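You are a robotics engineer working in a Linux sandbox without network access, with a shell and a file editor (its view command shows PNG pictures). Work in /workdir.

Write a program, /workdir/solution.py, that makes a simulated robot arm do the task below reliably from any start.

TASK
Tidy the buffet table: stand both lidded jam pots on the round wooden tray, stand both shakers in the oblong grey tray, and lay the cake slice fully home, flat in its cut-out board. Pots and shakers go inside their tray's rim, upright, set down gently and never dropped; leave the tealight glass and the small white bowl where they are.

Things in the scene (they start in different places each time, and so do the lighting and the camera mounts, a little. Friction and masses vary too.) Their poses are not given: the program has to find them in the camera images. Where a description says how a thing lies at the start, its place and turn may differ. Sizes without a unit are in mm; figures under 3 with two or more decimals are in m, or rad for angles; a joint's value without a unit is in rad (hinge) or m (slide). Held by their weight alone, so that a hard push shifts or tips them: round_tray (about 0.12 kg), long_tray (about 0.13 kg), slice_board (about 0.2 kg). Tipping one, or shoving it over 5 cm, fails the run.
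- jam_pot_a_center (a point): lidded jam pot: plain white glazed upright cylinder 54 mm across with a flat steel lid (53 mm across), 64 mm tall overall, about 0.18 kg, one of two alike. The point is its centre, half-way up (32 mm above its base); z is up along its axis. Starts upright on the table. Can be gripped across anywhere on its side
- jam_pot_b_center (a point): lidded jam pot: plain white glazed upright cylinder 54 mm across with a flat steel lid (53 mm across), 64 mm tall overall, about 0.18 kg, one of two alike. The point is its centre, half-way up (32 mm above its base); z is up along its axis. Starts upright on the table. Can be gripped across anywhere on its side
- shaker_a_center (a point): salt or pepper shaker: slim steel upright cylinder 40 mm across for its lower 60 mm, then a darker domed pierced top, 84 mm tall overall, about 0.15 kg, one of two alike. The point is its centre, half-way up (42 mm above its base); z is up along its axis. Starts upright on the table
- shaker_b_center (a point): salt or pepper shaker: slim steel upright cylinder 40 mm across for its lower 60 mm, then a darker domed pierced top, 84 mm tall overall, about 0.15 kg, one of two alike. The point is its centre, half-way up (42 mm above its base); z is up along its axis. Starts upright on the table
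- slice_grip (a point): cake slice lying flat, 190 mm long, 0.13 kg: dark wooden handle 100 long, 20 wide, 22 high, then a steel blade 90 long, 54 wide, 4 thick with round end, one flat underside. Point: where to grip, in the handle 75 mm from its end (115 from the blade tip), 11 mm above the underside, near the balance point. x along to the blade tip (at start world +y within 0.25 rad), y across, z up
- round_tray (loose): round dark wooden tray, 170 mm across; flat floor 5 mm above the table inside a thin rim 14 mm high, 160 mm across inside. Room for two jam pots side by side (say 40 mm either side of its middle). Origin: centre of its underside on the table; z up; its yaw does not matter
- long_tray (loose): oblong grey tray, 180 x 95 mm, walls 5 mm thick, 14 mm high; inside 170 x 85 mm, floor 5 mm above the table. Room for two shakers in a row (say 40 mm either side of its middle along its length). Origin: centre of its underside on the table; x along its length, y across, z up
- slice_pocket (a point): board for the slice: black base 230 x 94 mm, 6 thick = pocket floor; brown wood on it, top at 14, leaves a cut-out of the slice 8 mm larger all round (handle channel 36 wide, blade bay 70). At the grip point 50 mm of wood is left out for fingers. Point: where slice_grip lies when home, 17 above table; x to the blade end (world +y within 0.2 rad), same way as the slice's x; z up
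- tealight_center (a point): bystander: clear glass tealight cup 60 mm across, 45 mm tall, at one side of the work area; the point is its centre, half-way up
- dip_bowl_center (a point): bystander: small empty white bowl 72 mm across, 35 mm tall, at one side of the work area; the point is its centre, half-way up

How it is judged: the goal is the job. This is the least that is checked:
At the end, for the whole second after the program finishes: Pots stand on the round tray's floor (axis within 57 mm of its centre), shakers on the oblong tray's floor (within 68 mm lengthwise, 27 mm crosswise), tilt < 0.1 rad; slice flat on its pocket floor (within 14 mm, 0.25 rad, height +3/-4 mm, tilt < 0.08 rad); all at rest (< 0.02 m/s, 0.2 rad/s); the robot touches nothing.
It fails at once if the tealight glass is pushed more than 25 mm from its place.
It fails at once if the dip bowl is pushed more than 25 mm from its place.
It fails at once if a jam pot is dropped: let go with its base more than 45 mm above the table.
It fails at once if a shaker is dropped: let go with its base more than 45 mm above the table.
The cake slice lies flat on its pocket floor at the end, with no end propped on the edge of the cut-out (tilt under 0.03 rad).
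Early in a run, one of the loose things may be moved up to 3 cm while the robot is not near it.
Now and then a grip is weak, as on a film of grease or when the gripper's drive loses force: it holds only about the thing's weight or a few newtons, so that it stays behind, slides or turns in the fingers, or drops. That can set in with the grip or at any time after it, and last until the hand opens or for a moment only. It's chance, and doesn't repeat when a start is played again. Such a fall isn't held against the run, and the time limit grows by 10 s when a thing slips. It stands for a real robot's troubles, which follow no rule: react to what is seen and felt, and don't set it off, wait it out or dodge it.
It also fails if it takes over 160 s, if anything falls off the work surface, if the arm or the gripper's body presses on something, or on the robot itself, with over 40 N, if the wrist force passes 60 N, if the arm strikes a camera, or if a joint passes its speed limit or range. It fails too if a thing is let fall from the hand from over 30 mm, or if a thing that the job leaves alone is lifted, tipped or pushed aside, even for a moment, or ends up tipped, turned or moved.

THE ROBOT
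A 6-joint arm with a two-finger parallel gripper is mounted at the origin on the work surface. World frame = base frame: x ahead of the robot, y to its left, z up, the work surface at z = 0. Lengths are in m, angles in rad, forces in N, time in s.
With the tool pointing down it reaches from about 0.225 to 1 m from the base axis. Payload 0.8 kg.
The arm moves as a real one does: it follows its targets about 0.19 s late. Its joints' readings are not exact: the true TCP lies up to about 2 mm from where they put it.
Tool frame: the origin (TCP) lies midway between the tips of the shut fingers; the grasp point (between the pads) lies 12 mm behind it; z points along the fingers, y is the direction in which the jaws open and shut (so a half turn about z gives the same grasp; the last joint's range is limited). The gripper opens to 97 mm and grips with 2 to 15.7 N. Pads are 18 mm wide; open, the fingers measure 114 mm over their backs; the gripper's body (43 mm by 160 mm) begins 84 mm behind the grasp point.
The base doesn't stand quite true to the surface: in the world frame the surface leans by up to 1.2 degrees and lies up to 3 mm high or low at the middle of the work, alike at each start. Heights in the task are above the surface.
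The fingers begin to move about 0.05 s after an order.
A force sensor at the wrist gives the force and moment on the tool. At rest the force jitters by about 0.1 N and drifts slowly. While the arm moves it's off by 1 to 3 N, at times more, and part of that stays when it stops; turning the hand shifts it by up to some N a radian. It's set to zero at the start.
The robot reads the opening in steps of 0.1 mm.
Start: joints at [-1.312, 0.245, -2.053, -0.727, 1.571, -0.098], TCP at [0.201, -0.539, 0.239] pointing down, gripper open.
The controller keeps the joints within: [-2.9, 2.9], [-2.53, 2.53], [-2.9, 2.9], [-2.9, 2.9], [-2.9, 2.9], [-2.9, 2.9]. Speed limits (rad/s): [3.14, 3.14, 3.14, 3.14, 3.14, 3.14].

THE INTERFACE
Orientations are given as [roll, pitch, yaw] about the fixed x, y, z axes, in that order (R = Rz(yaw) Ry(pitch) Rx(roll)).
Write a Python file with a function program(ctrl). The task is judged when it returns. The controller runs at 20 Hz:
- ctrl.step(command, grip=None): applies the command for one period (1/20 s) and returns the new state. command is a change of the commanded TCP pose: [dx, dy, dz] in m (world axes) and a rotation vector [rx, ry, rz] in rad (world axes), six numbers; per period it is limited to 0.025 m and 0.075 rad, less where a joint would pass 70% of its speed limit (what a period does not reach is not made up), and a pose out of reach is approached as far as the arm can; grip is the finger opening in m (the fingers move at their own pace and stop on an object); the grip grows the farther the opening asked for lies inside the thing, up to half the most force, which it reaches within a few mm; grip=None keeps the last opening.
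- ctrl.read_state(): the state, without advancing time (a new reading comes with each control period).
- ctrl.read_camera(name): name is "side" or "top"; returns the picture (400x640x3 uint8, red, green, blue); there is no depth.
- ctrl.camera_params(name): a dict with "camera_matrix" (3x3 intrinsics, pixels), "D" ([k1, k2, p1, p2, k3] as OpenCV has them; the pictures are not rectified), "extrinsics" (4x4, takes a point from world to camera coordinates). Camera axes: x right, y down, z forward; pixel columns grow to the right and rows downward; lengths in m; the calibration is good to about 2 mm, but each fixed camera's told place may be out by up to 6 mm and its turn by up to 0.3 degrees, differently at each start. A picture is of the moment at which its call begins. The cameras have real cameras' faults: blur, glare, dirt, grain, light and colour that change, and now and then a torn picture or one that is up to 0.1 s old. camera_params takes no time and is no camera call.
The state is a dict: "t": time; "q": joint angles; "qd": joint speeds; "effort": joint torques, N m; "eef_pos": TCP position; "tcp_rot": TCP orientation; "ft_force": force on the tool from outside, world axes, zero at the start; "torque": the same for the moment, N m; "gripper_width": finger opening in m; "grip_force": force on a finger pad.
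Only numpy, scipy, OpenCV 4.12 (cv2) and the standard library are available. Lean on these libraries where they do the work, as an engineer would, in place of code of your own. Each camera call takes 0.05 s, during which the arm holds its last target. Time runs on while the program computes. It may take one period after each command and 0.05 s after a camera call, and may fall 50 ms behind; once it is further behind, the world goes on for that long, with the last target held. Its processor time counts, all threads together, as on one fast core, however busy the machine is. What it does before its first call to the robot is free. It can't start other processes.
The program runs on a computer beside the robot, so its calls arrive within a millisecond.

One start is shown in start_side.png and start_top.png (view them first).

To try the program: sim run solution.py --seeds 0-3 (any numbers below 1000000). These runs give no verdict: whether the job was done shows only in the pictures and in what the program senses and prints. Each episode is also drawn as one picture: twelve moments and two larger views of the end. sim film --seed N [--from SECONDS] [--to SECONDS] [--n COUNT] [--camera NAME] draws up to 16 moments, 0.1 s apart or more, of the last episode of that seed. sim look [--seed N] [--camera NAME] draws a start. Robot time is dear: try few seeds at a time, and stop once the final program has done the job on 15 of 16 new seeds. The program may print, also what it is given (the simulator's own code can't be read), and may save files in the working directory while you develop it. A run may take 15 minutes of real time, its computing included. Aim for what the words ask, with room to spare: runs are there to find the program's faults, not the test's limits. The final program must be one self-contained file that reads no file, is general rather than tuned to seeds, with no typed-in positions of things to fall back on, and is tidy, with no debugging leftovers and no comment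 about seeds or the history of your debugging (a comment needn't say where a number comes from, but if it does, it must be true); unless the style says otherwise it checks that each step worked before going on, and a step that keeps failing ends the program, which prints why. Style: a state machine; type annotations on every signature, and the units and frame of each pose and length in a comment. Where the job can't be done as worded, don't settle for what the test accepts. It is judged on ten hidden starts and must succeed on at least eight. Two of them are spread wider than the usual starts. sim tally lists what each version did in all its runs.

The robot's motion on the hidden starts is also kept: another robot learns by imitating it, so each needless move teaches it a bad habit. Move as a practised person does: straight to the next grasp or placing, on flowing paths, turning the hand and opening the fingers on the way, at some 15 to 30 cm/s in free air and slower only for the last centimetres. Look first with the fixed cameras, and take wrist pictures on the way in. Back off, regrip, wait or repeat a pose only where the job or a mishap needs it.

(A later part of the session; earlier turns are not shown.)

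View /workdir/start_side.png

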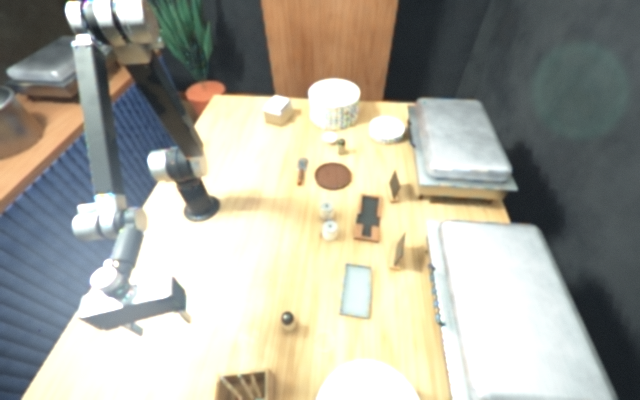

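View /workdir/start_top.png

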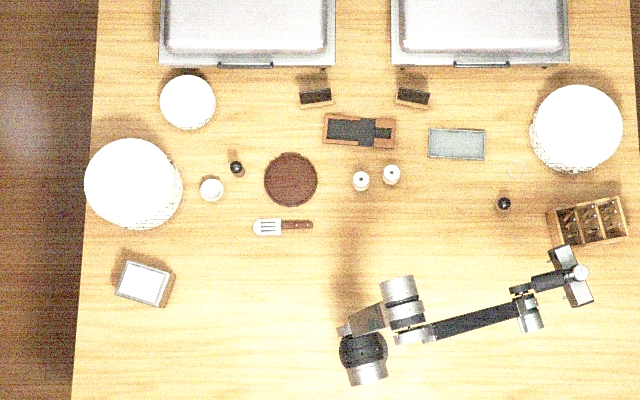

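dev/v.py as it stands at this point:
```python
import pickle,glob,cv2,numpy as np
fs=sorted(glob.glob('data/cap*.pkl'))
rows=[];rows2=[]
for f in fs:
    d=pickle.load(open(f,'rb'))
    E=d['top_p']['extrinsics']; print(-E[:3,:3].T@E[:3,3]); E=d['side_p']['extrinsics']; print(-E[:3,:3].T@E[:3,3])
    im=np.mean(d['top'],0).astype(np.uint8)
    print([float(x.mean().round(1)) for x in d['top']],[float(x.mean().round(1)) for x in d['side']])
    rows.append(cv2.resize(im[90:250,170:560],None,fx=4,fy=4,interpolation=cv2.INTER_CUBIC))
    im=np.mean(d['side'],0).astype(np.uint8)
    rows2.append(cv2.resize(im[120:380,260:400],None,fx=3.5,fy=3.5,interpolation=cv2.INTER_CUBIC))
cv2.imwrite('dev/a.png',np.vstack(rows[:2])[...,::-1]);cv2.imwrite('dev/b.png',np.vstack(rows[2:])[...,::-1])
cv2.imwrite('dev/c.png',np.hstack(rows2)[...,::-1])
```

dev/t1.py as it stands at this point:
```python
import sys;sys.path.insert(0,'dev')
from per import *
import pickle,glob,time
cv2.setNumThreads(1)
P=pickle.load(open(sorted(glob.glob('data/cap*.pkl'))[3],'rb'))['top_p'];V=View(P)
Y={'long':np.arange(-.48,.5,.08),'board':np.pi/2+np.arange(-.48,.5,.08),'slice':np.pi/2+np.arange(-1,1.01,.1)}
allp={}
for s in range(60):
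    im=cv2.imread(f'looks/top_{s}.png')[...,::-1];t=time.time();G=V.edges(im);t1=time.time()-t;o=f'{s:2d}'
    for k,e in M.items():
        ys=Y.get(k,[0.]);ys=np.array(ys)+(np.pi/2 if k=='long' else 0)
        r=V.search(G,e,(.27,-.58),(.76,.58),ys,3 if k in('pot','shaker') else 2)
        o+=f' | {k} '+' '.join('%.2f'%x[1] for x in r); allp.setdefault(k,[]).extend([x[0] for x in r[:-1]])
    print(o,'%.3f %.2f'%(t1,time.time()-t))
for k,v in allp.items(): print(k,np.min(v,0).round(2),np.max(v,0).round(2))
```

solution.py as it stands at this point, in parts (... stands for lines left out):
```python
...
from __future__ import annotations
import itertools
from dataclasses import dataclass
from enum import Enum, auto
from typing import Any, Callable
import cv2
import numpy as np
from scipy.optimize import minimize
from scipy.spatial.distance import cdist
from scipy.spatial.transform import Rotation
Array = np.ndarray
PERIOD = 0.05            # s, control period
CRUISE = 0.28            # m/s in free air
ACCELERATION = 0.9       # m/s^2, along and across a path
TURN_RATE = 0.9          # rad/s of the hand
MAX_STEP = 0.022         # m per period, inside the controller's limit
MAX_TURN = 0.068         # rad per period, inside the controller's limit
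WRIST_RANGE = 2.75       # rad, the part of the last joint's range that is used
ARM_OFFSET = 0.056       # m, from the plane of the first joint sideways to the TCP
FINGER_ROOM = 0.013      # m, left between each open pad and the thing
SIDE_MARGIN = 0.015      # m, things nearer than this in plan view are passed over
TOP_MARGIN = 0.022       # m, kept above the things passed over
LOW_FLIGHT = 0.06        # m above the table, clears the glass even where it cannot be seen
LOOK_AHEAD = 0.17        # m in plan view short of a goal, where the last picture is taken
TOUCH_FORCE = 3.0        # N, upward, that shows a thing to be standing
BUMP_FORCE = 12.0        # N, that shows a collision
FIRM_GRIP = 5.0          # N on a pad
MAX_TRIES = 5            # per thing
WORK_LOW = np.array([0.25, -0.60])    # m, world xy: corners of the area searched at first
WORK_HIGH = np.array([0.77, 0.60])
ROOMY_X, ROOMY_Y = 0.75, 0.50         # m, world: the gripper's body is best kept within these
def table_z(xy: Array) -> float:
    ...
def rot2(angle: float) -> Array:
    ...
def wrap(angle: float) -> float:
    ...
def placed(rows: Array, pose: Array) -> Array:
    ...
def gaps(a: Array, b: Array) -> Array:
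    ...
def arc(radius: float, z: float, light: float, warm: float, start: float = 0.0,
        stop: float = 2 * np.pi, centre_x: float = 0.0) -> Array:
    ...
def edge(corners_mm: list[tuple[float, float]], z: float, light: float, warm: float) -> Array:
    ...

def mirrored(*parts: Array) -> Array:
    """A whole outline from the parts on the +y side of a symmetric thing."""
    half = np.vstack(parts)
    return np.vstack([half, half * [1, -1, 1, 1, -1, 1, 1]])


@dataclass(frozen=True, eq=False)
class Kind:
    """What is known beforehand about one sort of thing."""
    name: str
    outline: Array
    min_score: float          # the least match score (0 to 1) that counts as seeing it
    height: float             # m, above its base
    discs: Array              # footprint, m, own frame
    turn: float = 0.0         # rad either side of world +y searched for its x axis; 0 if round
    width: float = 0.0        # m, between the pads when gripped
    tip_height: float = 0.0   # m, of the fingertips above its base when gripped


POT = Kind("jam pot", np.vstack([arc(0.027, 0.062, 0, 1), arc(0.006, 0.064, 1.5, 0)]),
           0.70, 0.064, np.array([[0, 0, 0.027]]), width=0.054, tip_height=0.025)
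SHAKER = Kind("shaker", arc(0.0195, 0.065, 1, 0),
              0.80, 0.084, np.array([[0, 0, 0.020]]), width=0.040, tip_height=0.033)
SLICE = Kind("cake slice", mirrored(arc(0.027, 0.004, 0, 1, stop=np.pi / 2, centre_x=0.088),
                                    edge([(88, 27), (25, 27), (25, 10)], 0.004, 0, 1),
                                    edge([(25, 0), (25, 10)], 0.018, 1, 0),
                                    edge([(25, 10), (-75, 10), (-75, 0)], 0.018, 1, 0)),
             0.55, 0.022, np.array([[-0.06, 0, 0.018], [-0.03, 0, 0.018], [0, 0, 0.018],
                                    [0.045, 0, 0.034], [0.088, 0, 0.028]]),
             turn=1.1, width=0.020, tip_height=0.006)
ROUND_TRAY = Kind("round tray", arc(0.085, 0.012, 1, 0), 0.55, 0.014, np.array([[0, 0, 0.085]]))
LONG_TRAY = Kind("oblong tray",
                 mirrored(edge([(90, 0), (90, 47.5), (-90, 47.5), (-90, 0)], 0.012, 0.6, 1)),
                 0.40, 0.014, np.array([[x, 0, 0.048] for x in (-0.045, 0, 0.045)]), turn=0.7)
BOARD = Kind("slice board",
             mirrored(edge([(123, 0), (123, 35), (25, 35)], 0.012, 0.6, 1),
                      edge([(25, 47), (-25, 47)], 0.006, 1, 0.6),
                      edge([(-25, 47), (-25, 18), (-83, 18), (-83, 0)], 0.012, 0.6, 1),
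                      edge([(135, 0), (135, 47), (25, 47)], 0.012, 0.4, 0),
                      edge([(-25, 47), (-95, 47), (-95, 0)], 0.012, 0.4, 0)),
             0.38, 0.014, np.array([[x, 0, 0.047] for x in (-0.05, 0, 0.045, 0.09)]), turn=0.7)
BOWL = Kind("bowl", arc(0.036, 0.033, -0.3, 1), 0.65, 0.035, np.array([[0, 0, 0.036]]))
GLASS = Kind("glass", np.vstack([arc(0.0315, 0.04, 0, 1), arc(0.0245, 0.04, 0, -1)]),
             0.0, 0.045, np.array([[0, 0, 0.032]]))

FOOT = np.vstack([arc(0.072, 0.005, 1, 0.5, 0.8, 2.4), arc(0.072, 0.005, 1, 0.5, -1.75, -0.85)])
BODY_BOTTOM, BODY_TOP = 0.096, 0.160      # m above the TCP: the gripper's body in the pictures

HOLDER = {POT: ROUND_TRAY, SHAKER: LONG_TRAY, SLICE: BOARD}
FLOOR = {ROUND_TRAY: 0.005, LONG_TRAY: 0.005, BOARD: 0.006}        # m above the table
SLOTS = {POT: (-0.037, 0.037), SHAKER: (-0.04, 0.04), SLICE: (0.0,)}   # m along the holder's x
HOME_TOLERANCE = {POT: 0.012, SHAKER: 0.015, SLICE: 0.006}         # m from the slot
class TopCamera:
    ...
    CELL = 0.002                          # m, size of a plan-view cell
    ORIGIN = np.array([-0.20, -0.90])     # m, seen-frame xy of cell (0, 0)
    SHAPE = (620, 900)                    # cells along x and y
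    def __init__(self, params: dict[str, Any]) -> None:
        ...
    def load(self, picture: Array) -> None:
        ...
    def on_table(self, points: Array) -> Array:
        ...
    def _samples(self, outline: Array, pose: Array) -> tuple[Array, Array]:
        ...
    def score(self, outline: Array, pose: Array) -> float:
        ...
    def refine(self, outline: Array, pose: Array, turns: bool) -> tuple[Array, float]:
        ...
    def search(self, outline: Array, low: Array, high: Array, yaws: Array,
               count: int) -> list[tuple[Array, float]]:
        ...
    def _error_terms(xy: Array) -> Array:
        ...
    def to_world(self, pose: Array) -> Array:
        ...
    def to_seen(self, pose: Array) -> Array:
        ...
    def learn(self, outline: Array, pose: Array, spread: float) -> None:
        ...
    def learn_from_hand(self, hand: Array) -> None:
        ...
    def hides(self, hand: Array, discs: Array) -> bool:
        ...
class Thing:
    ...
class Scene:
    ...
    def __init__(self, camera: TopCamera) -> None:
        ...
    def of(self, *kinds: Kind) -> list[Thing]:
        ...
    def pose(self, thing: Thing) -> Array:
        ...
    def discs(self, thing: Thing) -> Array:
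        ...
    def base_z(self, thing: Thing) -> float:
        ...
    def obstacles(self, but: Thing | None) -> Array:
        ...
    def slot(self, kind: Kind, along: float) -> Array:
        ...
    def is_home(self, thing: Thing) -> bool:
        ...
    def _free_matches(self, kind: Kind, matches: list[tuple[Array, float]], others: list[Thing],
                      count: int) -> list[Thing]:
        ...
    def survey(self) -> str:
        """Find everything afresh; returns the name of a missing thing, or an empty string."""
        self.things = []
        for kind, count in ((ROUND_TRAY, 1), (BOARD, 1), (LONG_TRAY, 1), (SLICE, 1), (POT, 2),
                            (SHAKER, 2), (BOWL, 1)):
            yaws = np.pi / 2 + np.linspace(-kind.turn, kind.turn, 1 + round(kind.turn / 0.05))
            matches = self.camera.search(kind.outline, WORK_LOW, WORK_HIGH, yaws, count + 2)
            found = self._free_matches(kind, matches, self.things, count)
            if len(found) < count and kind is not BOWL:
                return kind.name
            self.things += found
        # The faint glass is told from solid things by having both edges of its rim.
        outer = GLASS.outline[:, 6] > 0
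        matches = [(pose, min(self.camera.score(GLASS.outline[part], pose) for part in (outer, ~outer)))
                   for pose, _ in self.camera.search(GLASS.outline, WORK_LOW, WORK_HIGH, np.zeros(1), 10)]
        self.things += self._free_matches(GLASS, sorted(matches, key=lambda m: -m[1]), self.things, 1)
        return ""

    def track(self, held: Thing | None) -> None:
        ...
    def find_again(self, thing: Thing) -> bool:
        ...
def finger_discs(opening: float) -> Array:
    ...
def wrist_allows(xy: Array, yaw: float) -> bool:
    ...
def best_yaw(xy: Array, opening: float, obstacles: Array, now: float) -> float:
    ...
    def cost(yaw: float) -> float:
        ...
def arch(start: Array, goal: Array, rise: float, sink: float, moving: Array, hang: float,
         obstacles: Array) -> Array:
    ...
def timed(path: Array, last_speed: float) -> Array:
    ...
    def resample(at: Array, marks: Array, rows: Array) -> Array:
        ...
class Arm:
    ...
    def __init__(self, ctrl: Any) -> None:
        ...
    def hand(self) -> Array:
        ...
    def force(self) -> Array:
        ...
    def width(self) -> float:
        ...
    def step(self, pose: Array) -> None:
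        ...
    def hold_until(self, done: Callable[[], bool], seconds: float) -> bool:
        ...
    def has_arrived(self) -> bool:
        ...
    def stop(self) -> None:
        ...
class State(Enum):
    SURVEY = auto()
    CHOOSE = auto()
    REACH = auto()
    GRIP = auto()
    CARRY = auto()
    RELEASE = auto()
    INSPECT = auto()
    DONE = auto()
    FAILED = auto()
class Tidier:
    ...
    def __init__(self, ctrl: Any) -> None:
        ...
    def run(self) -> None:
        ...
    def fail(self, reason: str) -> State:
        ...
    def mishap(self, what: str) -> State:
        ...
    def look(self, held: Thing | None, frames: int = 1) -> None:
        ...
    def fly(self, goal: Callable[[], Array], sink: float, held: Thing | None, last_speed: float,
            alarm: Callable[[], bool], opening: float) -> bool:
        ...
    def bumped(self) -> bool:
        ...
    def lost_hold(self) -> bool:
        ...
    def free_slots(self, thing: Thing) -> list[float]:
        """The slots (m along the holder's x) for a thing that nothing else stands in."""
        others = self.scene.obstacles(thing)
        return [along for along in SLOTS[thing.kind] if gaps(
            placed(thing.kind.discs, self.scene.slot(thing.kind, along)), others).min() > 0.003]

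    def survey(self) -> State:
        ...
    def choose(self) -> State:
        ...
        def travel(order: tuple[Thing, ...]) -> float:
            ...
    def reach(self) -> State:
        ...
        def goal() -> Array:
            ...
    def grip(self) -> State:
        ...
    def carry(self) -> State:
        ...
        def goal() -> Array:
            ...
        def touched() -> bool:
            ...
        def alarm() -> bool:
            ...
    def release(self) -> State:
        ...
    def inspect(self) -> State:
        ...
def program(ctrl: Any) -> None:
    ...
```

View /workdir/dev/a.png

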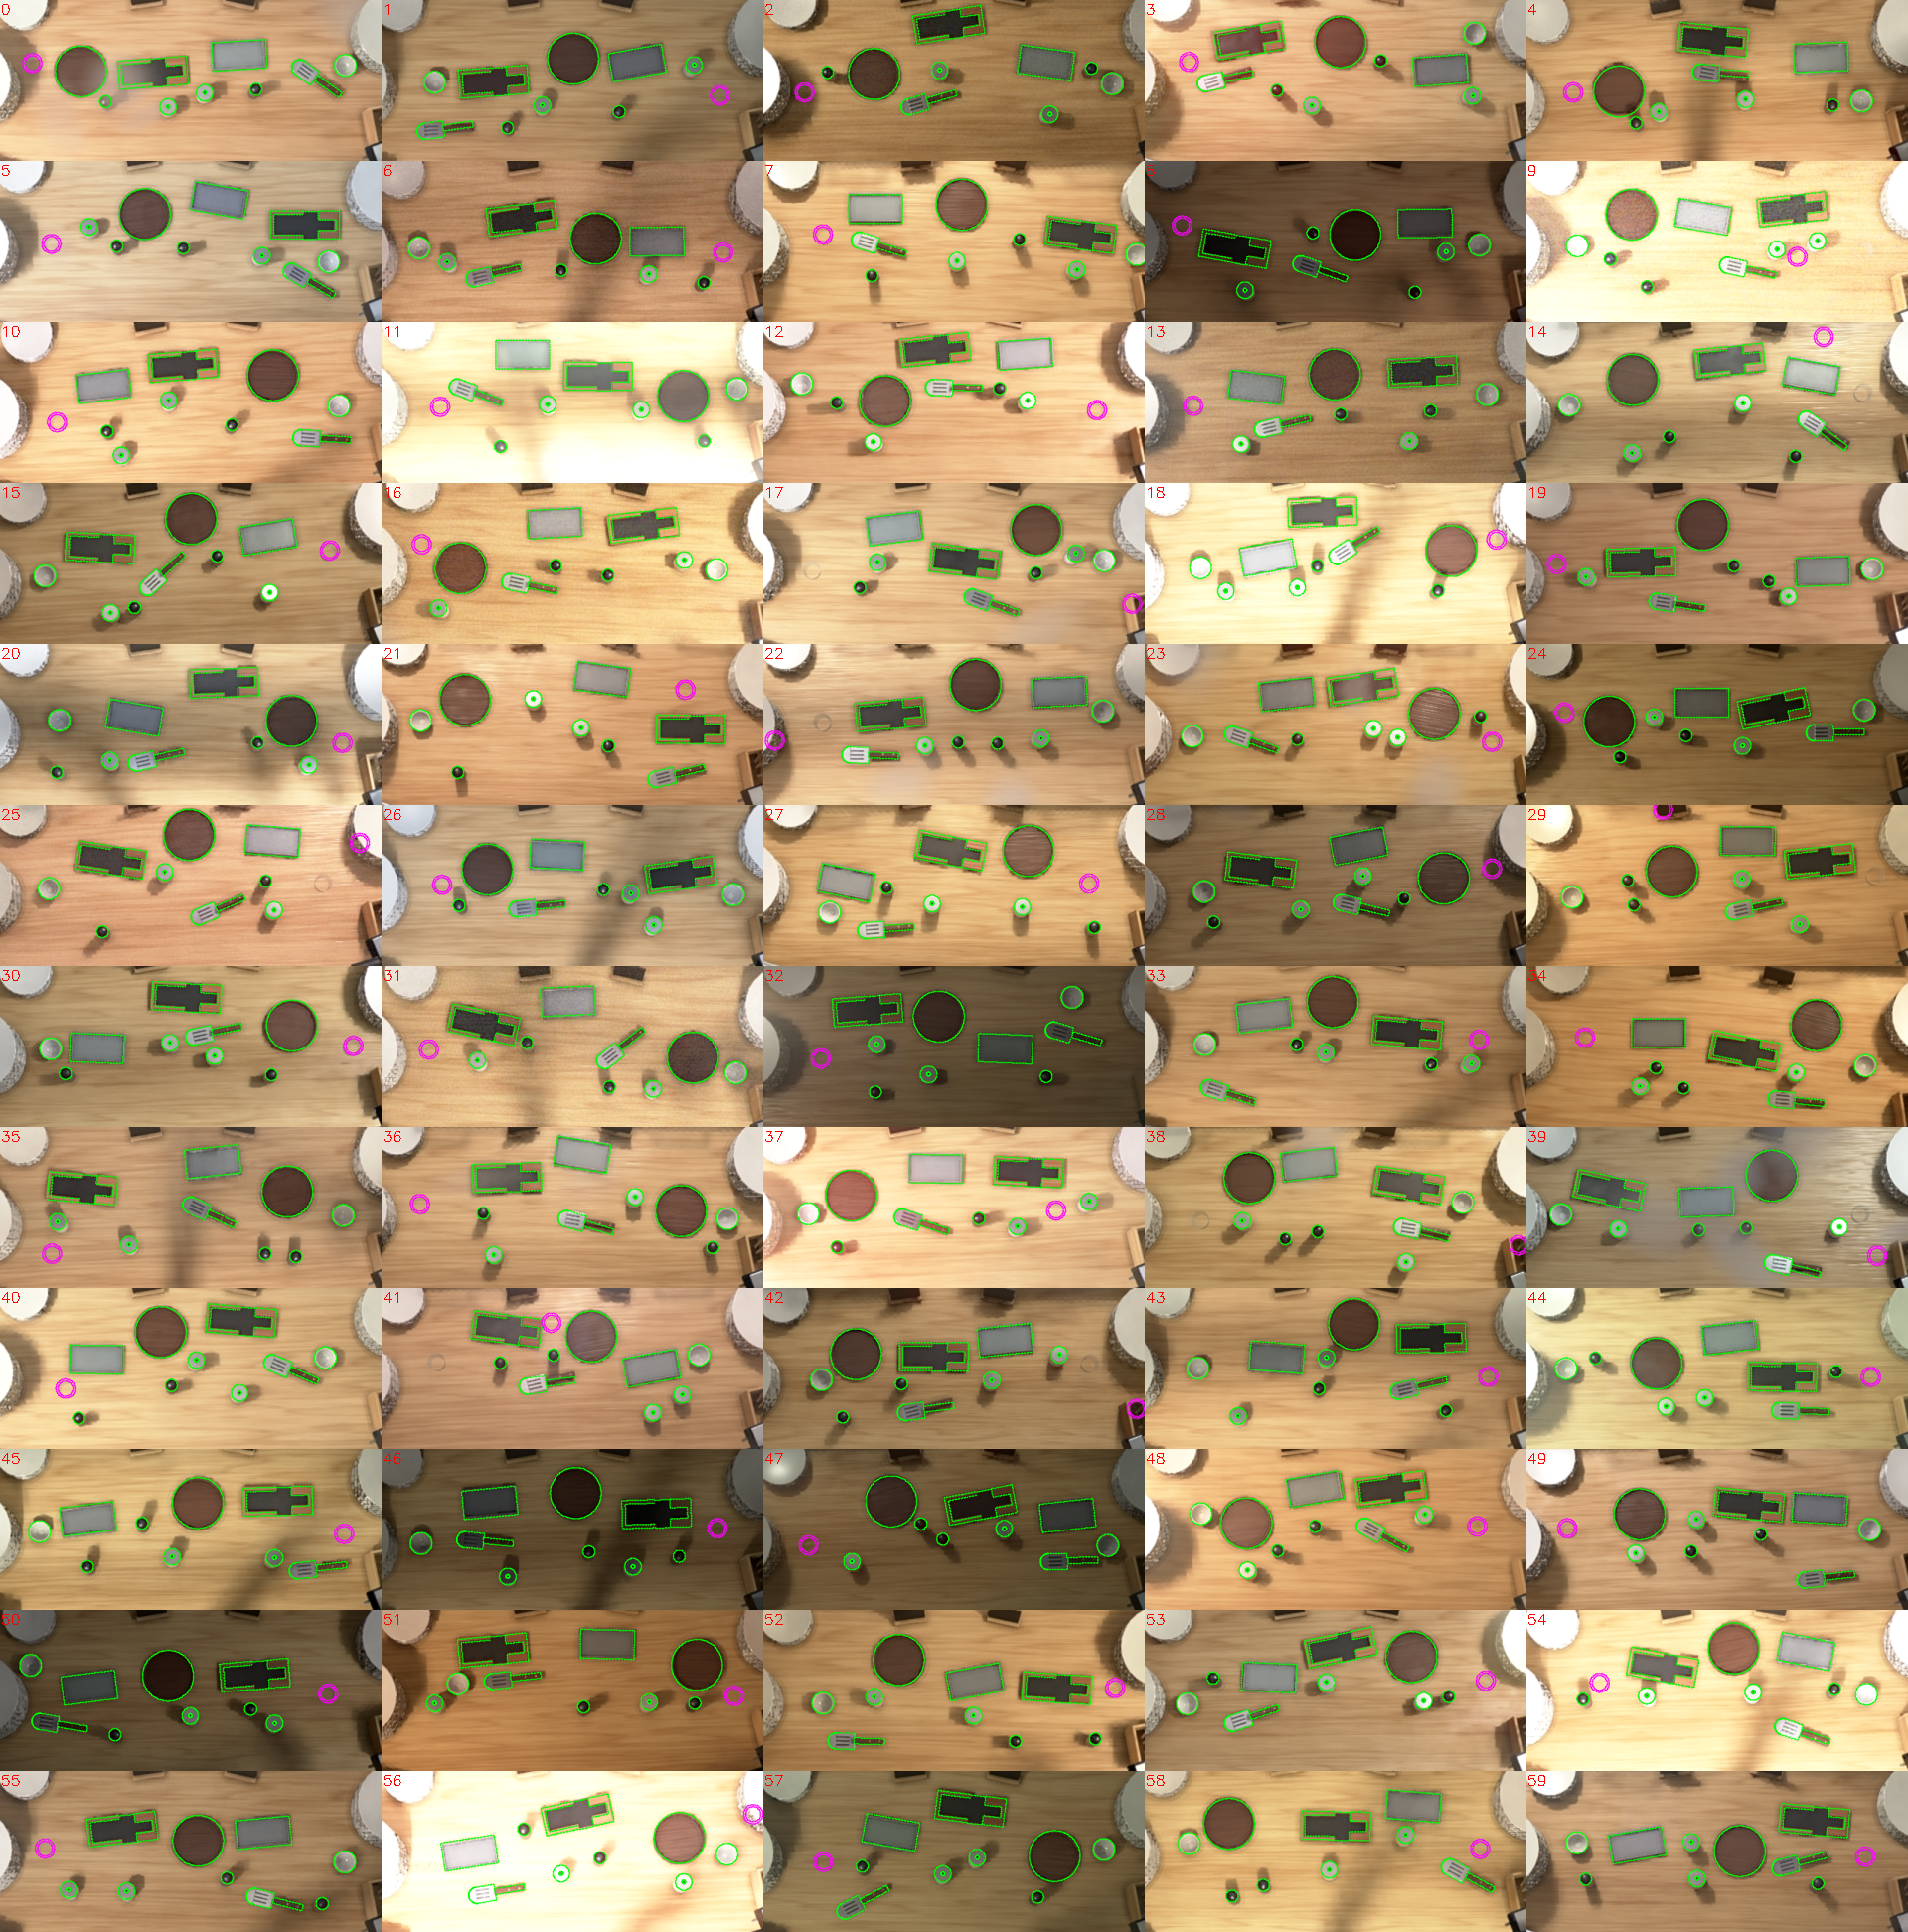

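```bash
cd /workdir; python3 - <<'E'
import re
s=open('solution.py').read()
s=s.replace('''(SLICE, 1), (POT, 2),
                            (SHAKER, 2), (BOWL, 1)):''','''(SLICE, 1), (BOWL, 1),
                            (POT, 2), (SHAKER, 2)):''')
s=s.replace('''        # The faint glass is told from solid things by having both edges of its rim.
        outer = GLASS.outline[:, 6] > 0
        matches = [(pose, min(self.camera.score(GLASS.outline[part], pose) for part in (outer, ~outer)))
                   for pose, _ in self.camera.search(GLASS.outline, WORK_LOW, WORK_HIGH, np.zeros(1), 10)]
        self.things += self._free_matches(GLASS, sorted(matches, key=lambda m: -m[1]), self.things, 1)
        return ""
''','''        self.things += self._find_glass()
        return ""

    def _find_glass(self) -> list[Thing]:
        """The best guess at the faint glass, which stands on the side away from the bowl. Unlike
        solid things it shows both edges of its rim."""
        side = -sum(np.sign(bowl.seen[1]) for bowl in self.of(BOWL))
        low, high = np.sort([[0.34, 0.3 * side], [0.70, 0.55 * side]], axis=0)
        rims = np.split(GLASS.outline, [np.count_nonzero(GLASS.outline[:, 6] > 0)])
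        matches = [(pose, min(self.camera.score(rim, pose) for rim in rims))
                   for pose, _ in self.camera.search(GLASS.outline, low, high, np.zeros(1), 8)]
        return self._free_matches(GLASS, sorted(matches, key=lambda m: -m[1]), self.things, 1)
''')
s=s.replace('''        others = self.scene.obstacles(thing)
        return [along''','''        others = np.vstack([self.scene.discs(other) for other in self.scene.of(*HOLDER) if other is not thing])
        return [along''')
s=s.replace("0.38, 0.014","0.30, 0.014").replace("0.40, 0.014","0.33, 0.014").replace("0.55, 0.014","0.45, 0.014")
open('solution.py','w').write(s)
E
cat > dev/t4.py <<'E'
import sys;sys.path.insert(0,'.')
from solution import *
import pickle,glob,time
P=pickle.load(open(sorted(glob.glob('data/cap*.pkl'))[3],'rb'))['top_p'];C=TopCamera(P);S=Scene(C);F={POT:[],SHAKER:[]};g=[];ft=[]
for s in range(60):
    C.load(cv2.imread(f'looks/top_{s}.png')[...,::-1]);S.survey()
    g+=[(s,*t.seen[:2].round(2).tolist(),round(t.score,2)) for t in S.of(GLASS)]
    ft.append(round(float(C.search(FOOT,np.array([-.08,-.08]),np.array([.08,.08]),np.zeros(1),1)[0][1]),2))
    for k in F:
        for p,sc in C.search(k.outline,WORK_LOW,WORK_HIGH,np.zeros(1),12):
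            if all(gaps(placed(k.discs,p),placed(o.kind.discs,o.seen)).min()>-.012 for o in S.things): F[k].append((round(float(sc),2),s,p[:2].round(2).tolist()));break
for k in F: print(k.name,sorted(F[k])[::-1][:8])
print([x for x in g if x[0] in (9,14,17,22,25,29,38,39,41,42,56)],sorted(ft))
E
python3 dev/t4.py
cat > dev/rec.py <<'E'
import sys,pickle,time,importlib
sys.path.insert(0,'/workdir')
import numpy as np, solution as S
class Rec:
    def __init__(s,c): s.c=c;s.log=[];s.pics=[];s.tag='';s.last=None
    def read_state(s): s.last=s.c.read_state();return s.last
    def camera_params(s,n): return s.c.camera_params(n)
    def step(s,c,g=None):
        s.last=s.c.step(c,g);s.log.append(dict(s.last,cmd=np.array(c),g=g,tag=s.tag));return s.last
    def read_camera(s,n):
        p=s.c.read_camera(n);s.pics.append((s.tag,s.last,p));return p
def program(ctrl):
    S.cv2.setNumThreads(1);r=Rec(ctrl);T=S.Tidier(r);ev=[]
    def wrapm(n):
        f=getattr(T,n)
        def g():
            r.tag=n;o=f();a=T.arm;th=getattr(T,'thing',None)
            ev.append(dict(n=n,o=o.name,t=a.state['t'],hand=a.hand,err=T.camera.error.copy(),i=T.scene.things.index(th) if th else -1,things=[(t.kind.name,t.seen.copy(),t.score,t.confirmed) for t in T.scene.things]))
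            if n in('survey','inspect','carry'): print('%5.1f'%a.state['t'],n,o.name,th.kind.name if th else '',a.hand.round(4),'w %.4f'%a.width,'F',a.force.round(1),'err',(T.camera.error*1000).round(1))
            return o
        setattr(T,n,g)
    for n in 'survey choose reach grip carry release inspect'.split(): wrapm(n)
    try: T.run()
    finally:
        sc=T.scene
        for t in sc.of(*S.HOLDER): print('  ',t.kind.name,t.confirmed,min((np.round((sc.pose(t)-sc.slot(t.kind,a))*1000,1).tolist() for a in S.SLOTS[t.kind]),key=lambda v:abs(v[1])))
        name='/workdir/data/run_%d.pkl'%int(time.time()*1000);print(name)
        pickle.dump(dict(log=r.log,pics=r.pics,ev=ev,top_p=ctrl.camera_params('top')),open(name,'wb'))
E
sim run dev/rec.py --seeds 1-2
```

```text
jam pot [(0.57, 14, [0.57, -0.6]), (0.54, 56, [0.63, -0.58]), (0.54, 43, [0.59, -0.58]), (0.54, 5, [0.62, -0.54]), (0.53, 26, [0.63, -0.57]), (0.53, 22, [0.63, -0.57]), (0.53, 10, [0.63, -0.58]), (0.52, 57, [0.58, -0.58])]
shaker [(0.85, 9, [0.77, 0.17]), (0.8, 18, [0.48, -0.35]), (0.78, 5, [0.41, -0.6]), (0.77, 56, [0.51, 0.55]), (0.77, 15, [0.38, -0.23]), (0.75, 16, [0.77, -0.16]), (0.75, 1, [0.39, -0.6]), (0.74, 52, [0.36, -0.41])]
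[(9, 0.49, -0.48, 0.16), (14, 0.56, -0.48, 0.23), (17, 0.5, 0.47, 0.18), (22, 0.53, 0.44, 0.23), (25, 0.42, -0.52, 0.2), (29, 0.55, -0.52, 0.35), (38, 0.48, 0.45, 0.15), (39, 0.36, -0.53, 0.2), (41, 0.55, 0.45, 0.19), (42, 0.54, -0.45, 0.38), (56, 0.6, 0.34, 0.09)] [0.63, 0.74, 0.74, 0.75, 0.77, 0.77, 0.78, 0.79, 0.81, 0.86, 0.87, 0.87, 0.87, 0.87, 0.87, 0.88, 0.88, 0.88, 0.88, 0.89, 0.89, 0.89, 0.89, 0.9, 0.9, 0.91, 0.91, 0.91, 0.92, 0.92, 0.92, 0.92, 0.92, 0.92, 0.92, 0.92, 0.92, 0.93, 0.94, 0.94, 0.94, 0.94, 0.94, 0.94, 0.94, 0.94, 0.94, 0.95, 0.95, 0.95, 0.95, 0.95, 0.95, 0.95, 0.95, 0.95, 0.95, 0.95, 0.96, 0.96]
seed 1: ran (54.98 s, 0.72 s of it while the program computed)
  peaks (forces smoothed over 0.04 s; joint_speed as a share of its limit): {'wrist_N': 9.6, 'joint_speed': 0.24}
  printed:
      0.0 survey CHOOSE  [ 0.2007 -0.5383  0.2377 -1.214 ] w 0.0966 F [0. 0. 0.] err [-3.  10.3  0.7  3.5]
      6.5 carry RELEASE jam pot [ 0.6048 -0.0535  0.0306 -1.2144] w 0.0537 F [-1.1  0.9  2.6] err [-2.7 10.5  1.   4.9]
     13.3 carry RELEASE shaker [ 0.5982 -0.267   0.0398 -1.2146] w 0.0398 F [-0.4  1.   2.4] err [-2.7 10.5  1.1  5.3]
     18.5 carry RELEASE shaker [ 0.5831 -0.1881  0.0392 -1.2146] w 0.0398 F [-1.   0.4  3.1] err [-2.6 10.4  1.   5.7]
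     23.9 carry RELEASE jam pot [ 0.6046  0.0209  0.0299 -1.2148] w 0.0539 F [-1.2  0.4  3.6] err [-2.7 10.2  1.1  5.6]
     29.8 carry RELEASE cake slice [ 0.5302  0.2272  0.0106 -1.4863] w 0.0199 F [-2.9 -0.8  6.8] err [-3.1 10.2  1.5  6.1]
     31.4 inspect CHOOSE cake slice [ 0.566   0.0567  0.1496 -1.487 ] w 0.0460 F [-0.2 -0.4  0.7] err [-3.3 10.1  1.9  6.1]
     35.3 carry RELEASE cake slice [ 0.5296  0.2264  0.0104 -1.4867] w 0.0199 F [-3.  -1.2  8.8] err [-3.3 10.2  1.8  6.3]
     36.9 inspect CHOOSE cake slice [ 0.564   0.0565  0.1482 -1.4884] w 0.0460 F [-0.1 -0.5  0.2] err [-3.5 10.2  2.1  6.3]
     40.8 carry RELEASE cake slice [ 0.53    0.2263  0.0104 -1.4871] w 0.0199 F [-3.  -1.   9.5] err [-3.5 10.1  2.3  6.2]
     42.4 inspect CHOOSE cake slice [ 0.564   0.0592  0.1483 -1.4842] w 0.0460 F [-0.4 -0.1  0.2] err [-3.7 10.1  2.5  6.1]
     46.4 carry RELEASE cake slice [ 0.53    0.2263  0.0104 -1.4873] w 0.0199 F [-1.7 -1.   4.5] err [-3.7 10.   2.6  6.1]
     48.0 inspect CHOOSE cake slice [ 0.5637  0.059   0.1481 -1.4845] w 0.0460 F [ 0.  -0.3  0.3] err [-3.8 10.   2.8  6.1]
     51.9 carry RELEASE cake slice [ 0.5303  0.2262  0.0104 -1.4876] w 0.0199 F [-2.9 -1.   8.4] err [-3.8 10.   2.7  6.2]
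     53.5 inspect CHOOSE cake slice [ 0.5642  0.0564  0.1482 -1.4895] w 0.0460 F [-0.4 -0.   0.1] err [-3.8 10.   2.8  6.1]
    Stopped: the cake slice is still not home after 5 tries.
       cake slice True [6.5, -0.8, 93.0]
       jam pot True [-0.9, -1.1, -1569.7]
       jam pot True [-0.5, -3.0, -1569.8]
       shaker True [-1.8, -1.3, -1757.2]
       shaker True [-1.9, 0.4, -1757.1]
    /workdir/data/run_1799214019620.pkl
seed 2: ran (58.39 s, 2.64 s of it while the program computed)
  peaks (forces smoothed over 0.04 s; joint_speed as a share of its limit): {'wrist_N': 8.03, 'joint_speed': 0.38}
  printed:
      0.0 survey CHOOSE  [ 0.2007 -0.5383  0.2377 -1.214 ] w 0.0966 F [0. 0. 0.] err [2.5 0.9 0.3 5.2]
      7.4 carry RELEASE jam pot [ 0.5439  0.3273  0.0277 -1.2141] w 0.0539 F [-1.2 -0.4  2.2] err [ 2.5  0.7 -0.   5.2]
     13.9 carry RELEASE shaker [ 0.5811 -0.2287  0.0397 -1.2141] w 0.0398 F [-0.9  0.2  2.6] err [ 2.5  0.7 -0.   5.2]
     18.8 carry RELEASE shaker [ 0.5674 -0.3077  0.0401 -1.4143] w 0.0398 F [-0.9  0.6  4.6] err [ 2.7  0.7 -0.   6.4]
     24.5 carry RELEASE jam pot [ 0.5428  0.2528  0.0282 -1.4145] w 0.0536 F [-0.6 -0.8  2.8] err [2.8 0.8 0.1 6.9]
     29.6 carry RELEASE cake slice [ 0.7053  0.0225  0.012  -1.4272] w 0.0199 F [-0.9 -0.2  3.6] err [2.6 0.8 0.3 6.9]
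     31.2 inspect CHOOSE cake slice [ 0.5378 -0.0378  0.153  -1.4279] w 0.0460 F [-0.4 -0.6  0.2] err [2.6 0.6 0.3 6.5]
    36.0 s, cake slice: the fingers closed to 2 mm
     37.6 inspect CHOOSE cake slice [0.5649 0.0769 0.1491 0.1242] w 0.0460 F [-0.1  0.9  0.7] err [2.7 0.8 0.4 6.8]
    41.4 s, cake slice: the fingers closed to 2 mm
     43.3 inspect CHOOSE cake slice [0.2649 0.1793 0.15   0.1855] w 0.0460 F [-0.2  1.   0.2] err [2.7 0.8 0.4 6.8]
     49.3 carry RELEASE cake slice [0.7063 0.0223 0.0169 1.7134] w 0.0199 F [-2.8  1.   6.1] err [2.6 0.7 0.5 6.6]
     50.9 inspect CHOOSE cake slice [ 0.5364 -0.0385  0.1535  1.713 ] w 0.0460 F [-0.8  0.7 -0.2] err [2.7 0.6 0.4 6.2]
     55.2 carry RELEASE cake slice [0.7051 0.0223 0.0079 1.7139] w 0.0200 F [-1.   0.3  0.1] err [2.7 0.8 0.2 6.9]
     56.9 inspect CHOOSE cake slice [ 0.5346 -0.0355  0.1531  1.7202] w 0.0460 F [-0.3  1.1 -0.9] err [2.8 0.7 0.1 6.7]
    Stopped: the cake slice is still not home after 5 tries.
       cake slice True [-4.6, 7.4, -110.7]
       jam pot True [0.6, -0.8, -1570.7]
       jam pot True [1.7, 0.3, -1570.8]
       shaker True [-0.4, -1.5, -1408.9]
       shaker True [0.9, 0.3, -1408.9]
    /workdir/data/run_1799214023938.pkl
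seed 1 drawn, picture: /workdir/pics/film_7_1.png
seed 2 drawn, picture: /workdir/pics/film_7_2.png
2 run
```

```bash
cd /workdir; cat > dev/v3.py <<'E'
import sys;sys.path.insert(0,'.')
from solution import *
import pickle,glob
rows=[]
for f in sorted(glob.glob('data/run*.pkl'))[-2:]:
    d=pickle.load(open(f,'rb'));C=TopCamera(d['top_p']);b=[t for t in d['ev'][0]['things'] if t[0]=='slice board'][0][1]
    c=((C.on_table(np.array([*b[:2],.01]))-C.ORIGIN)/C.CELL).astype(int)
    ps=[p for t,s,p in d['pics'] if t=='inspect'];r=[]
    for p in (ps[0],ps[3],ps[-1]):
        o=cv2.remap(p,*C.maps,2)[c[0]-50:c[0]+50,c[1]-70:c[1]+85][::-1,::-1];r.append(cv2.resize((255*(o/255)**.7).astype(np.uint8),None,fx=4,fy=4,interpolation=2))
    rows.append(np.hstack(r))
cv2.imwrite('dev/a.png',np.vstack(rows)[...,::-1])
E
python3 dev/v3.py
```

View /workdir/dev/a.png

View /workdir/pics/film_7_2.png

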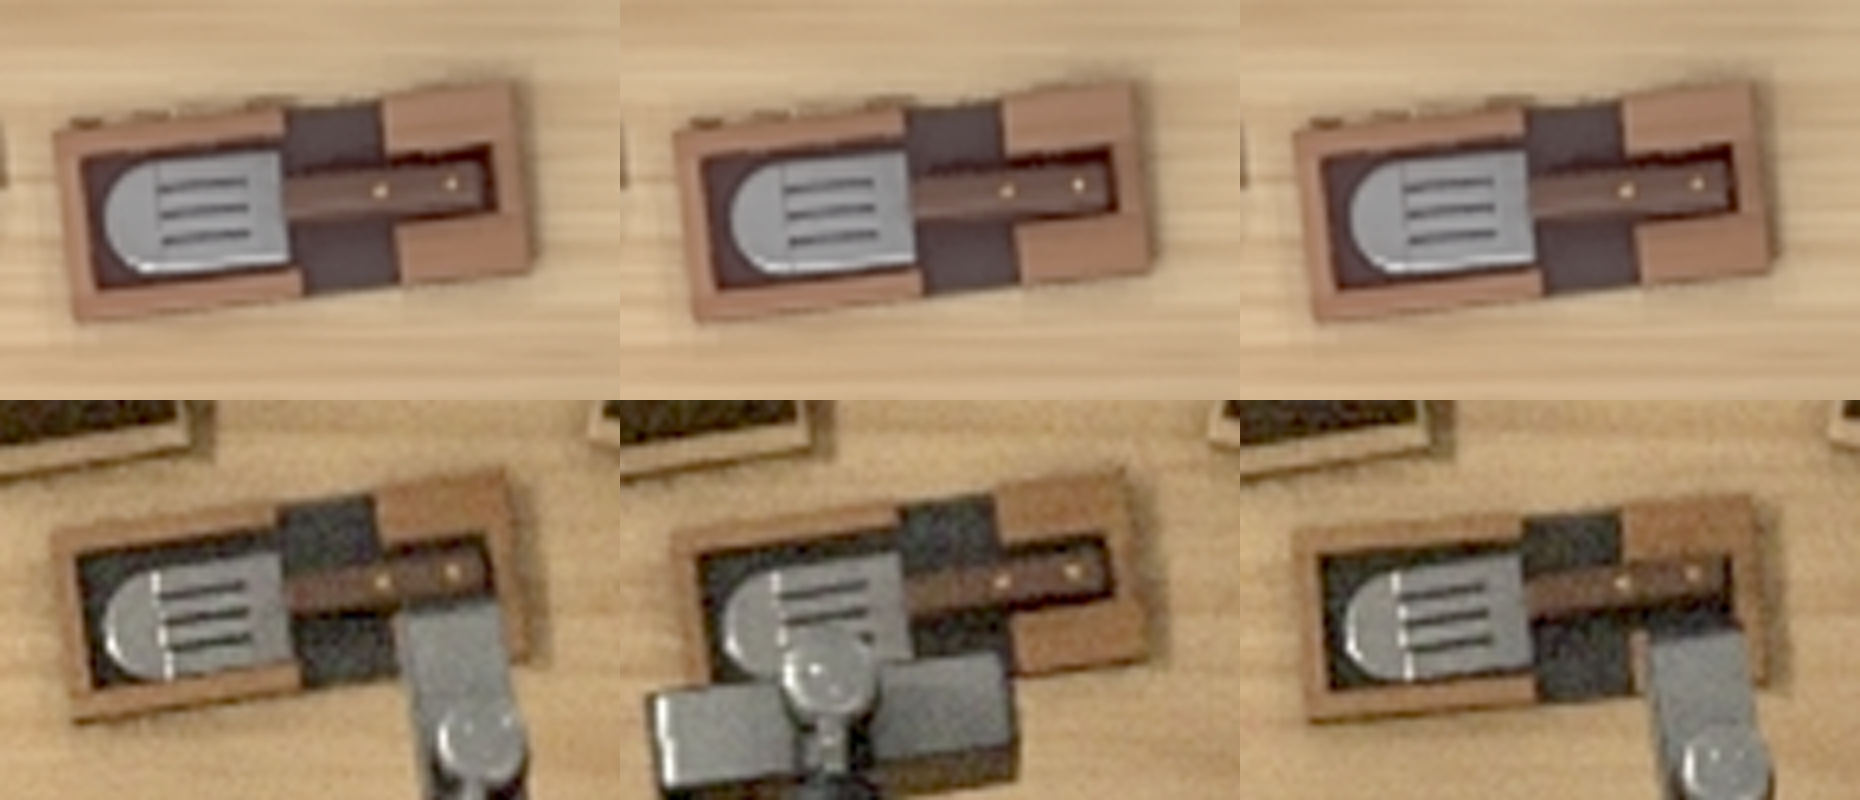

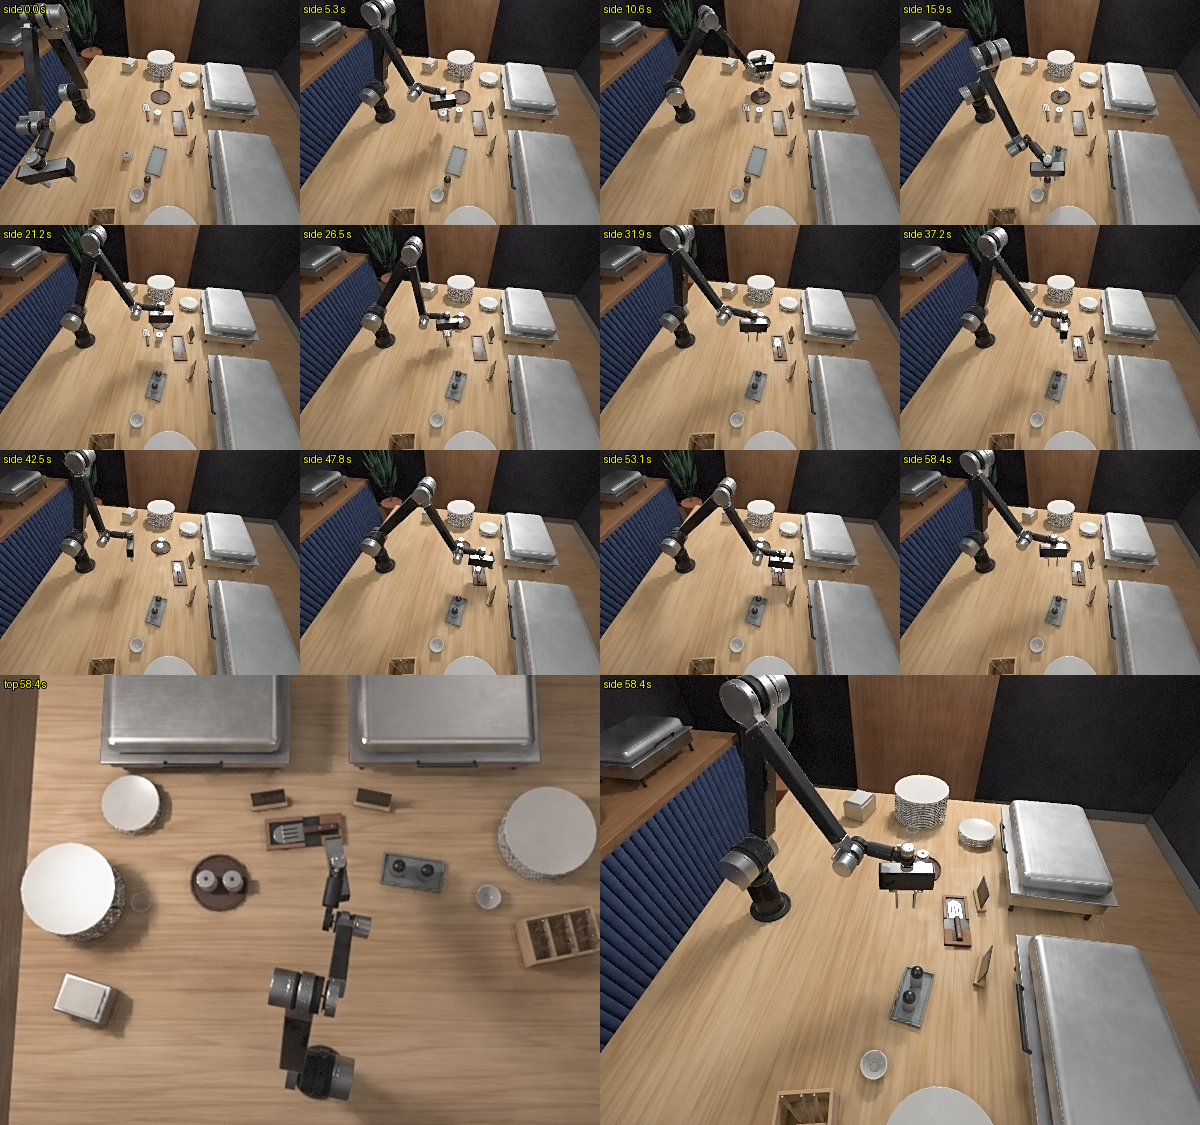

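```bash
cd /workdir; python3 - <<'E'
s=open('solution.py').read()
a=s.index('@dataclass(frozen=True, eq=False)');b=s.index('ROUND_TRAY = Kind')
s=s[:a]+'''def slice_outline(on_black: bool) -> Array:
    """The cake slice as it looks on wood, or on the black floor of its pocket."""
    blade, handle = ((-1, 0), (0, -0.5)) if on_black else ((0, 1), (1, 0))
    slots = [edge([(87, y + 2.5 * side), (44, y + 2.5 * side)][::side], 0.004, 0.5, 0)
             for y, side in ((0, 1), (13, 1), (13, -1))]
    rivets = [arc(0.0035, 0.022, -0.2, 0, stop=np.pi, centre_x=x) for x in (-0.0225, -0.0585)]
    return mirrored(arc(0.027, 0.004, *blade, stop=np.pi / 2, centre_x=0.088),
                    edge([(88, 27), (25, 27), (25, 10)], 0.004, *blade),
                    edge([(25, 0), (25, 10)], 0.018, 1, 0),
                    edge([(25, 10), (-75, 10), (-75, 0)], 0.018, *handle), *slots, *rivets)


@dataclass(frozen=True, eq=False)
class Kind:
    """What is known beforehand about one sort of thing."""
    name: str
    outline: Array
    min_score: float          # the least match score (0 to 1) that counts as seeing it
    height: float             # m, above its base
    discs: Array              # footprint, m, own frame
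    turn: float = 0.0         # rad either side of world +y searched for its x axis; 0 if round
    parts: int = 1            # equal parts of the outline; the weakest one gives the score
    width: float = 0.0        # m, between the pads when gripped
    tip_height: float = 0.0   # m, of the fingertips above its base when gripped


POT = Kind("jam pot", np.vstack([arc(0.027, 0.062, 0, 1), arc(0.006, 0.064, 1.5, 0)]),
           0.65, 0.064, np.array([[0, 0, 0.027]]), width=0.054, tip_height=0.025)
SHAKER = Kind("shaker", arc(0.0195, 0.065, 1, 0),
              0.65, 0.084, np.array([[0, 0, 0.020]]), parts=5, width=0.040, tip_height=0.033)
SLICE = Kind("cake slice", slice_outline(on_black=False), 0.52, 0.022,
             np.array([[-0.06, 0, 0.018], [-0.03, 0, 0.018], [0, 0, 0.018], [0.045, 0, 0.034],
                       [0.088, 0, 0.028]]), turn=1.1, width=0.020, tip_height=0.006)
SLICE_ON_BLACK = slice_outline(on_black=True)
'''+s[b:]
s=s.replace('''GLASS = Kind("glass", np.vstack([arc(0.0315, 0.04, 0, 1), arc(0.0245, 0.04, 0, -1)]),
             0.0, 0.045, np.array([[0, 0, 0.032]]))''','''GLASS = Kind("glass", np.vstack([arc(0.0315, 0.04, 0, 1), arc(0.0245, 0.04, 0, -1)]),
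             0.12, 0.045, np.array([[0, 0, 0.032]]), parts=2)''')
open('solution.py','w').write(s)
E
cat > dev/t5.py <<'E'
import sys;sys.path.insert(0,'.')
from solution import *
import pickle,glob,time
np.set_printoptions(precision=3,suppress=True)
P=pickle.load(open(sorted(glob.glob('data/cap*.pkl'))[3],'rb'))['top_p'];C=TopCamera(P);S=Scene(C);F=[];T=[];sl=[];sf=[]
for s in range(60):
    C.load(cv2.imread(f'looks/top_{s}.png')[...,::-1]);S.survey();k=SHAKER
    w=lambda p:[round(min(C.score(o,p) for o in np.array_split(k.outline,n)),2) for n in (1,3,5,8)]
    T+=[w(t.seen) for t in S.of(k)];sl.append(S.of(SLICE)[0].score)
    for p,sc in C.search(k.outline,WORK_LOW,WORK_HIGH,np.zeros(1),15):
        if all(gaps(placed(k.discs,p),placed(o.kind.discs,o.seen)).min()>-.012 for o in S.things): F.append(w(p))
    if s%3==0:
      b=S.of(BOARD)[0].seen
      sf.append([C.search(o,b[:2]-.1,b[:2]+.1,np.arange(-3.14,3.14,.1),2)[0][1] for o in (SLICE.outline,SLICE_ON_BLACK)])
print(np.sort(T,0)[:6].T,np.sort(F,0)[-6:].T,np.sort(sl)[:6],np.array(sf).T)
for f in sorted(glob.glob('data/run*.pkl'))[-2:]:
    d=pickle.load(open(f,'rb'));C=TopCamera(d['top_p']);b=[t for t in d['ev'][0]['things'] if t[0]=='slice board'][0][1]
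    for t,s,p in [x for x in d['pics'] if x[0]=='inspect'][::3]:
        C.load(p);r=[C.search(o,b[:2]-.03,b[:2]+.03,b[2]+np.array([-.1,0,.1]),1)[0] for o in (SLICE_ON_BLACK,SLICE.outline,BOARD.outline)]
        print([(((x[0]-b)*1000).round(1),round(x[1],2)) for x in r])
E
python3 dev/t5.py
```

```text
[[0.84 0.91 0.92 0.96 0.96 0.96]
 [0.69 0.83 0.88 0.95 0.95 0.95]
 [0.65 0.84 0.84 0.94 0.94 0.94]
 [0.65 0.81 0.83 0.9  0.93 0.94]] [[0.75 0.77 0.77 0.78 0.8  0.85]
 [0.67 0.71 0.71 0.75 0.76 0.8 ]
 [0.59 0.63 0.66 0.66 0.68 0.75]
 [0.52 0.52 0.53 0.58 0.69 0.7 ]] [0.688 0.749 0.767 0.781 0.782 0.8  ] [[0.454 0.379 0.393 0.391 0.397 0.399 0.893 0.392 0.552 0.384 0.647 0.406
  0.374 0.385 0.443 0.39  0.436 0.898 0.4   0.405]
 [0.416 0.294 0.281 0.402 0.355 0.316 0.681 0.29  0.327 0.366 0.456 0.396
  0.326 0.454 0.43  0.355 0.395 0.374 0.363 0.351]]
[(array([ 2.6,  2.2, 53.4]), np.float64(0.73)), (array([  7.1,   4.1, 121. ]), np.float64(0.64)), (array([-4.2, -0.9, 16.7]), np.float64(0.64))]
[(array([ -3.8,  -2.8, -33.2]), np.float64(0.74)), (array([ 5.1, -0.9, 90.9]), np.float64(0.66)), (array([-4.6, -1.3, 11.6]), np.float64(0.63))]
[(array([ 2.3,  0.7, 50.8]), np.float64(0.75)), (array([ 4.9,  4.3, 89. ]), np.float64(0.65)), (array([-4.5, -0.9, 13.1]), np.float64(0.63))]
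[(array([ 2.3,  1.8, 51.8]), np.float64(0.74)), (array([ 5.1,  4.4, 92.1]), np.float64(0.65)), (array([-4.4, -0.8, 15.3]), np.float64(0.64))]
[(array([ -2.4,  -1.8, -22.2]), np.float64(0.74)), (array([ 5.7, -0.2, 88.1]), np.float64(0.65)), (array([-4.3, -1.1, 12.8]), np.float64(0.64))]
[(array([-0.1,  0. , -4.8]), np.float64(0.8)), (array([ -5.6,   2.1, -77.1]), np.float64(0.48)), (array([ 0.2,  0. , -6. ]), np.float64(0.62))]
[(array([ -0.2,  -0. , -13.5]), np.float64(0.69)), (array([16.3, 10.9, 75.7]), np.float64(0.41)), (array([ 0.6, -0.5, -7.9]), np.float64(0.5))]
[(array([ -0.3,   0. , -14.4]), np.float64(0.79)), (array([ -10.4,    8.9, -155.8]), np.float64(0.51)), (array([ 0.4,  0.2, -3.6]), np.float64(0.72))]
[(array([ 3.6, -8.5,  4.1]), np.float64(0.84)), (array([  -5.9,   -7.1, -127.1]), np.float64(0.55)), (array([ -5.7,   0.2, -49.2]), np.float64(0.61))]
[(array([-0.9, -0.5, -4.7]), np.float64(0.84)), (array([  -9.9,    1.5, -131.1]), np.float64(0.52)), (array([ -6.6,  -0.1, -56.6]), np.float64(0.6))]
```

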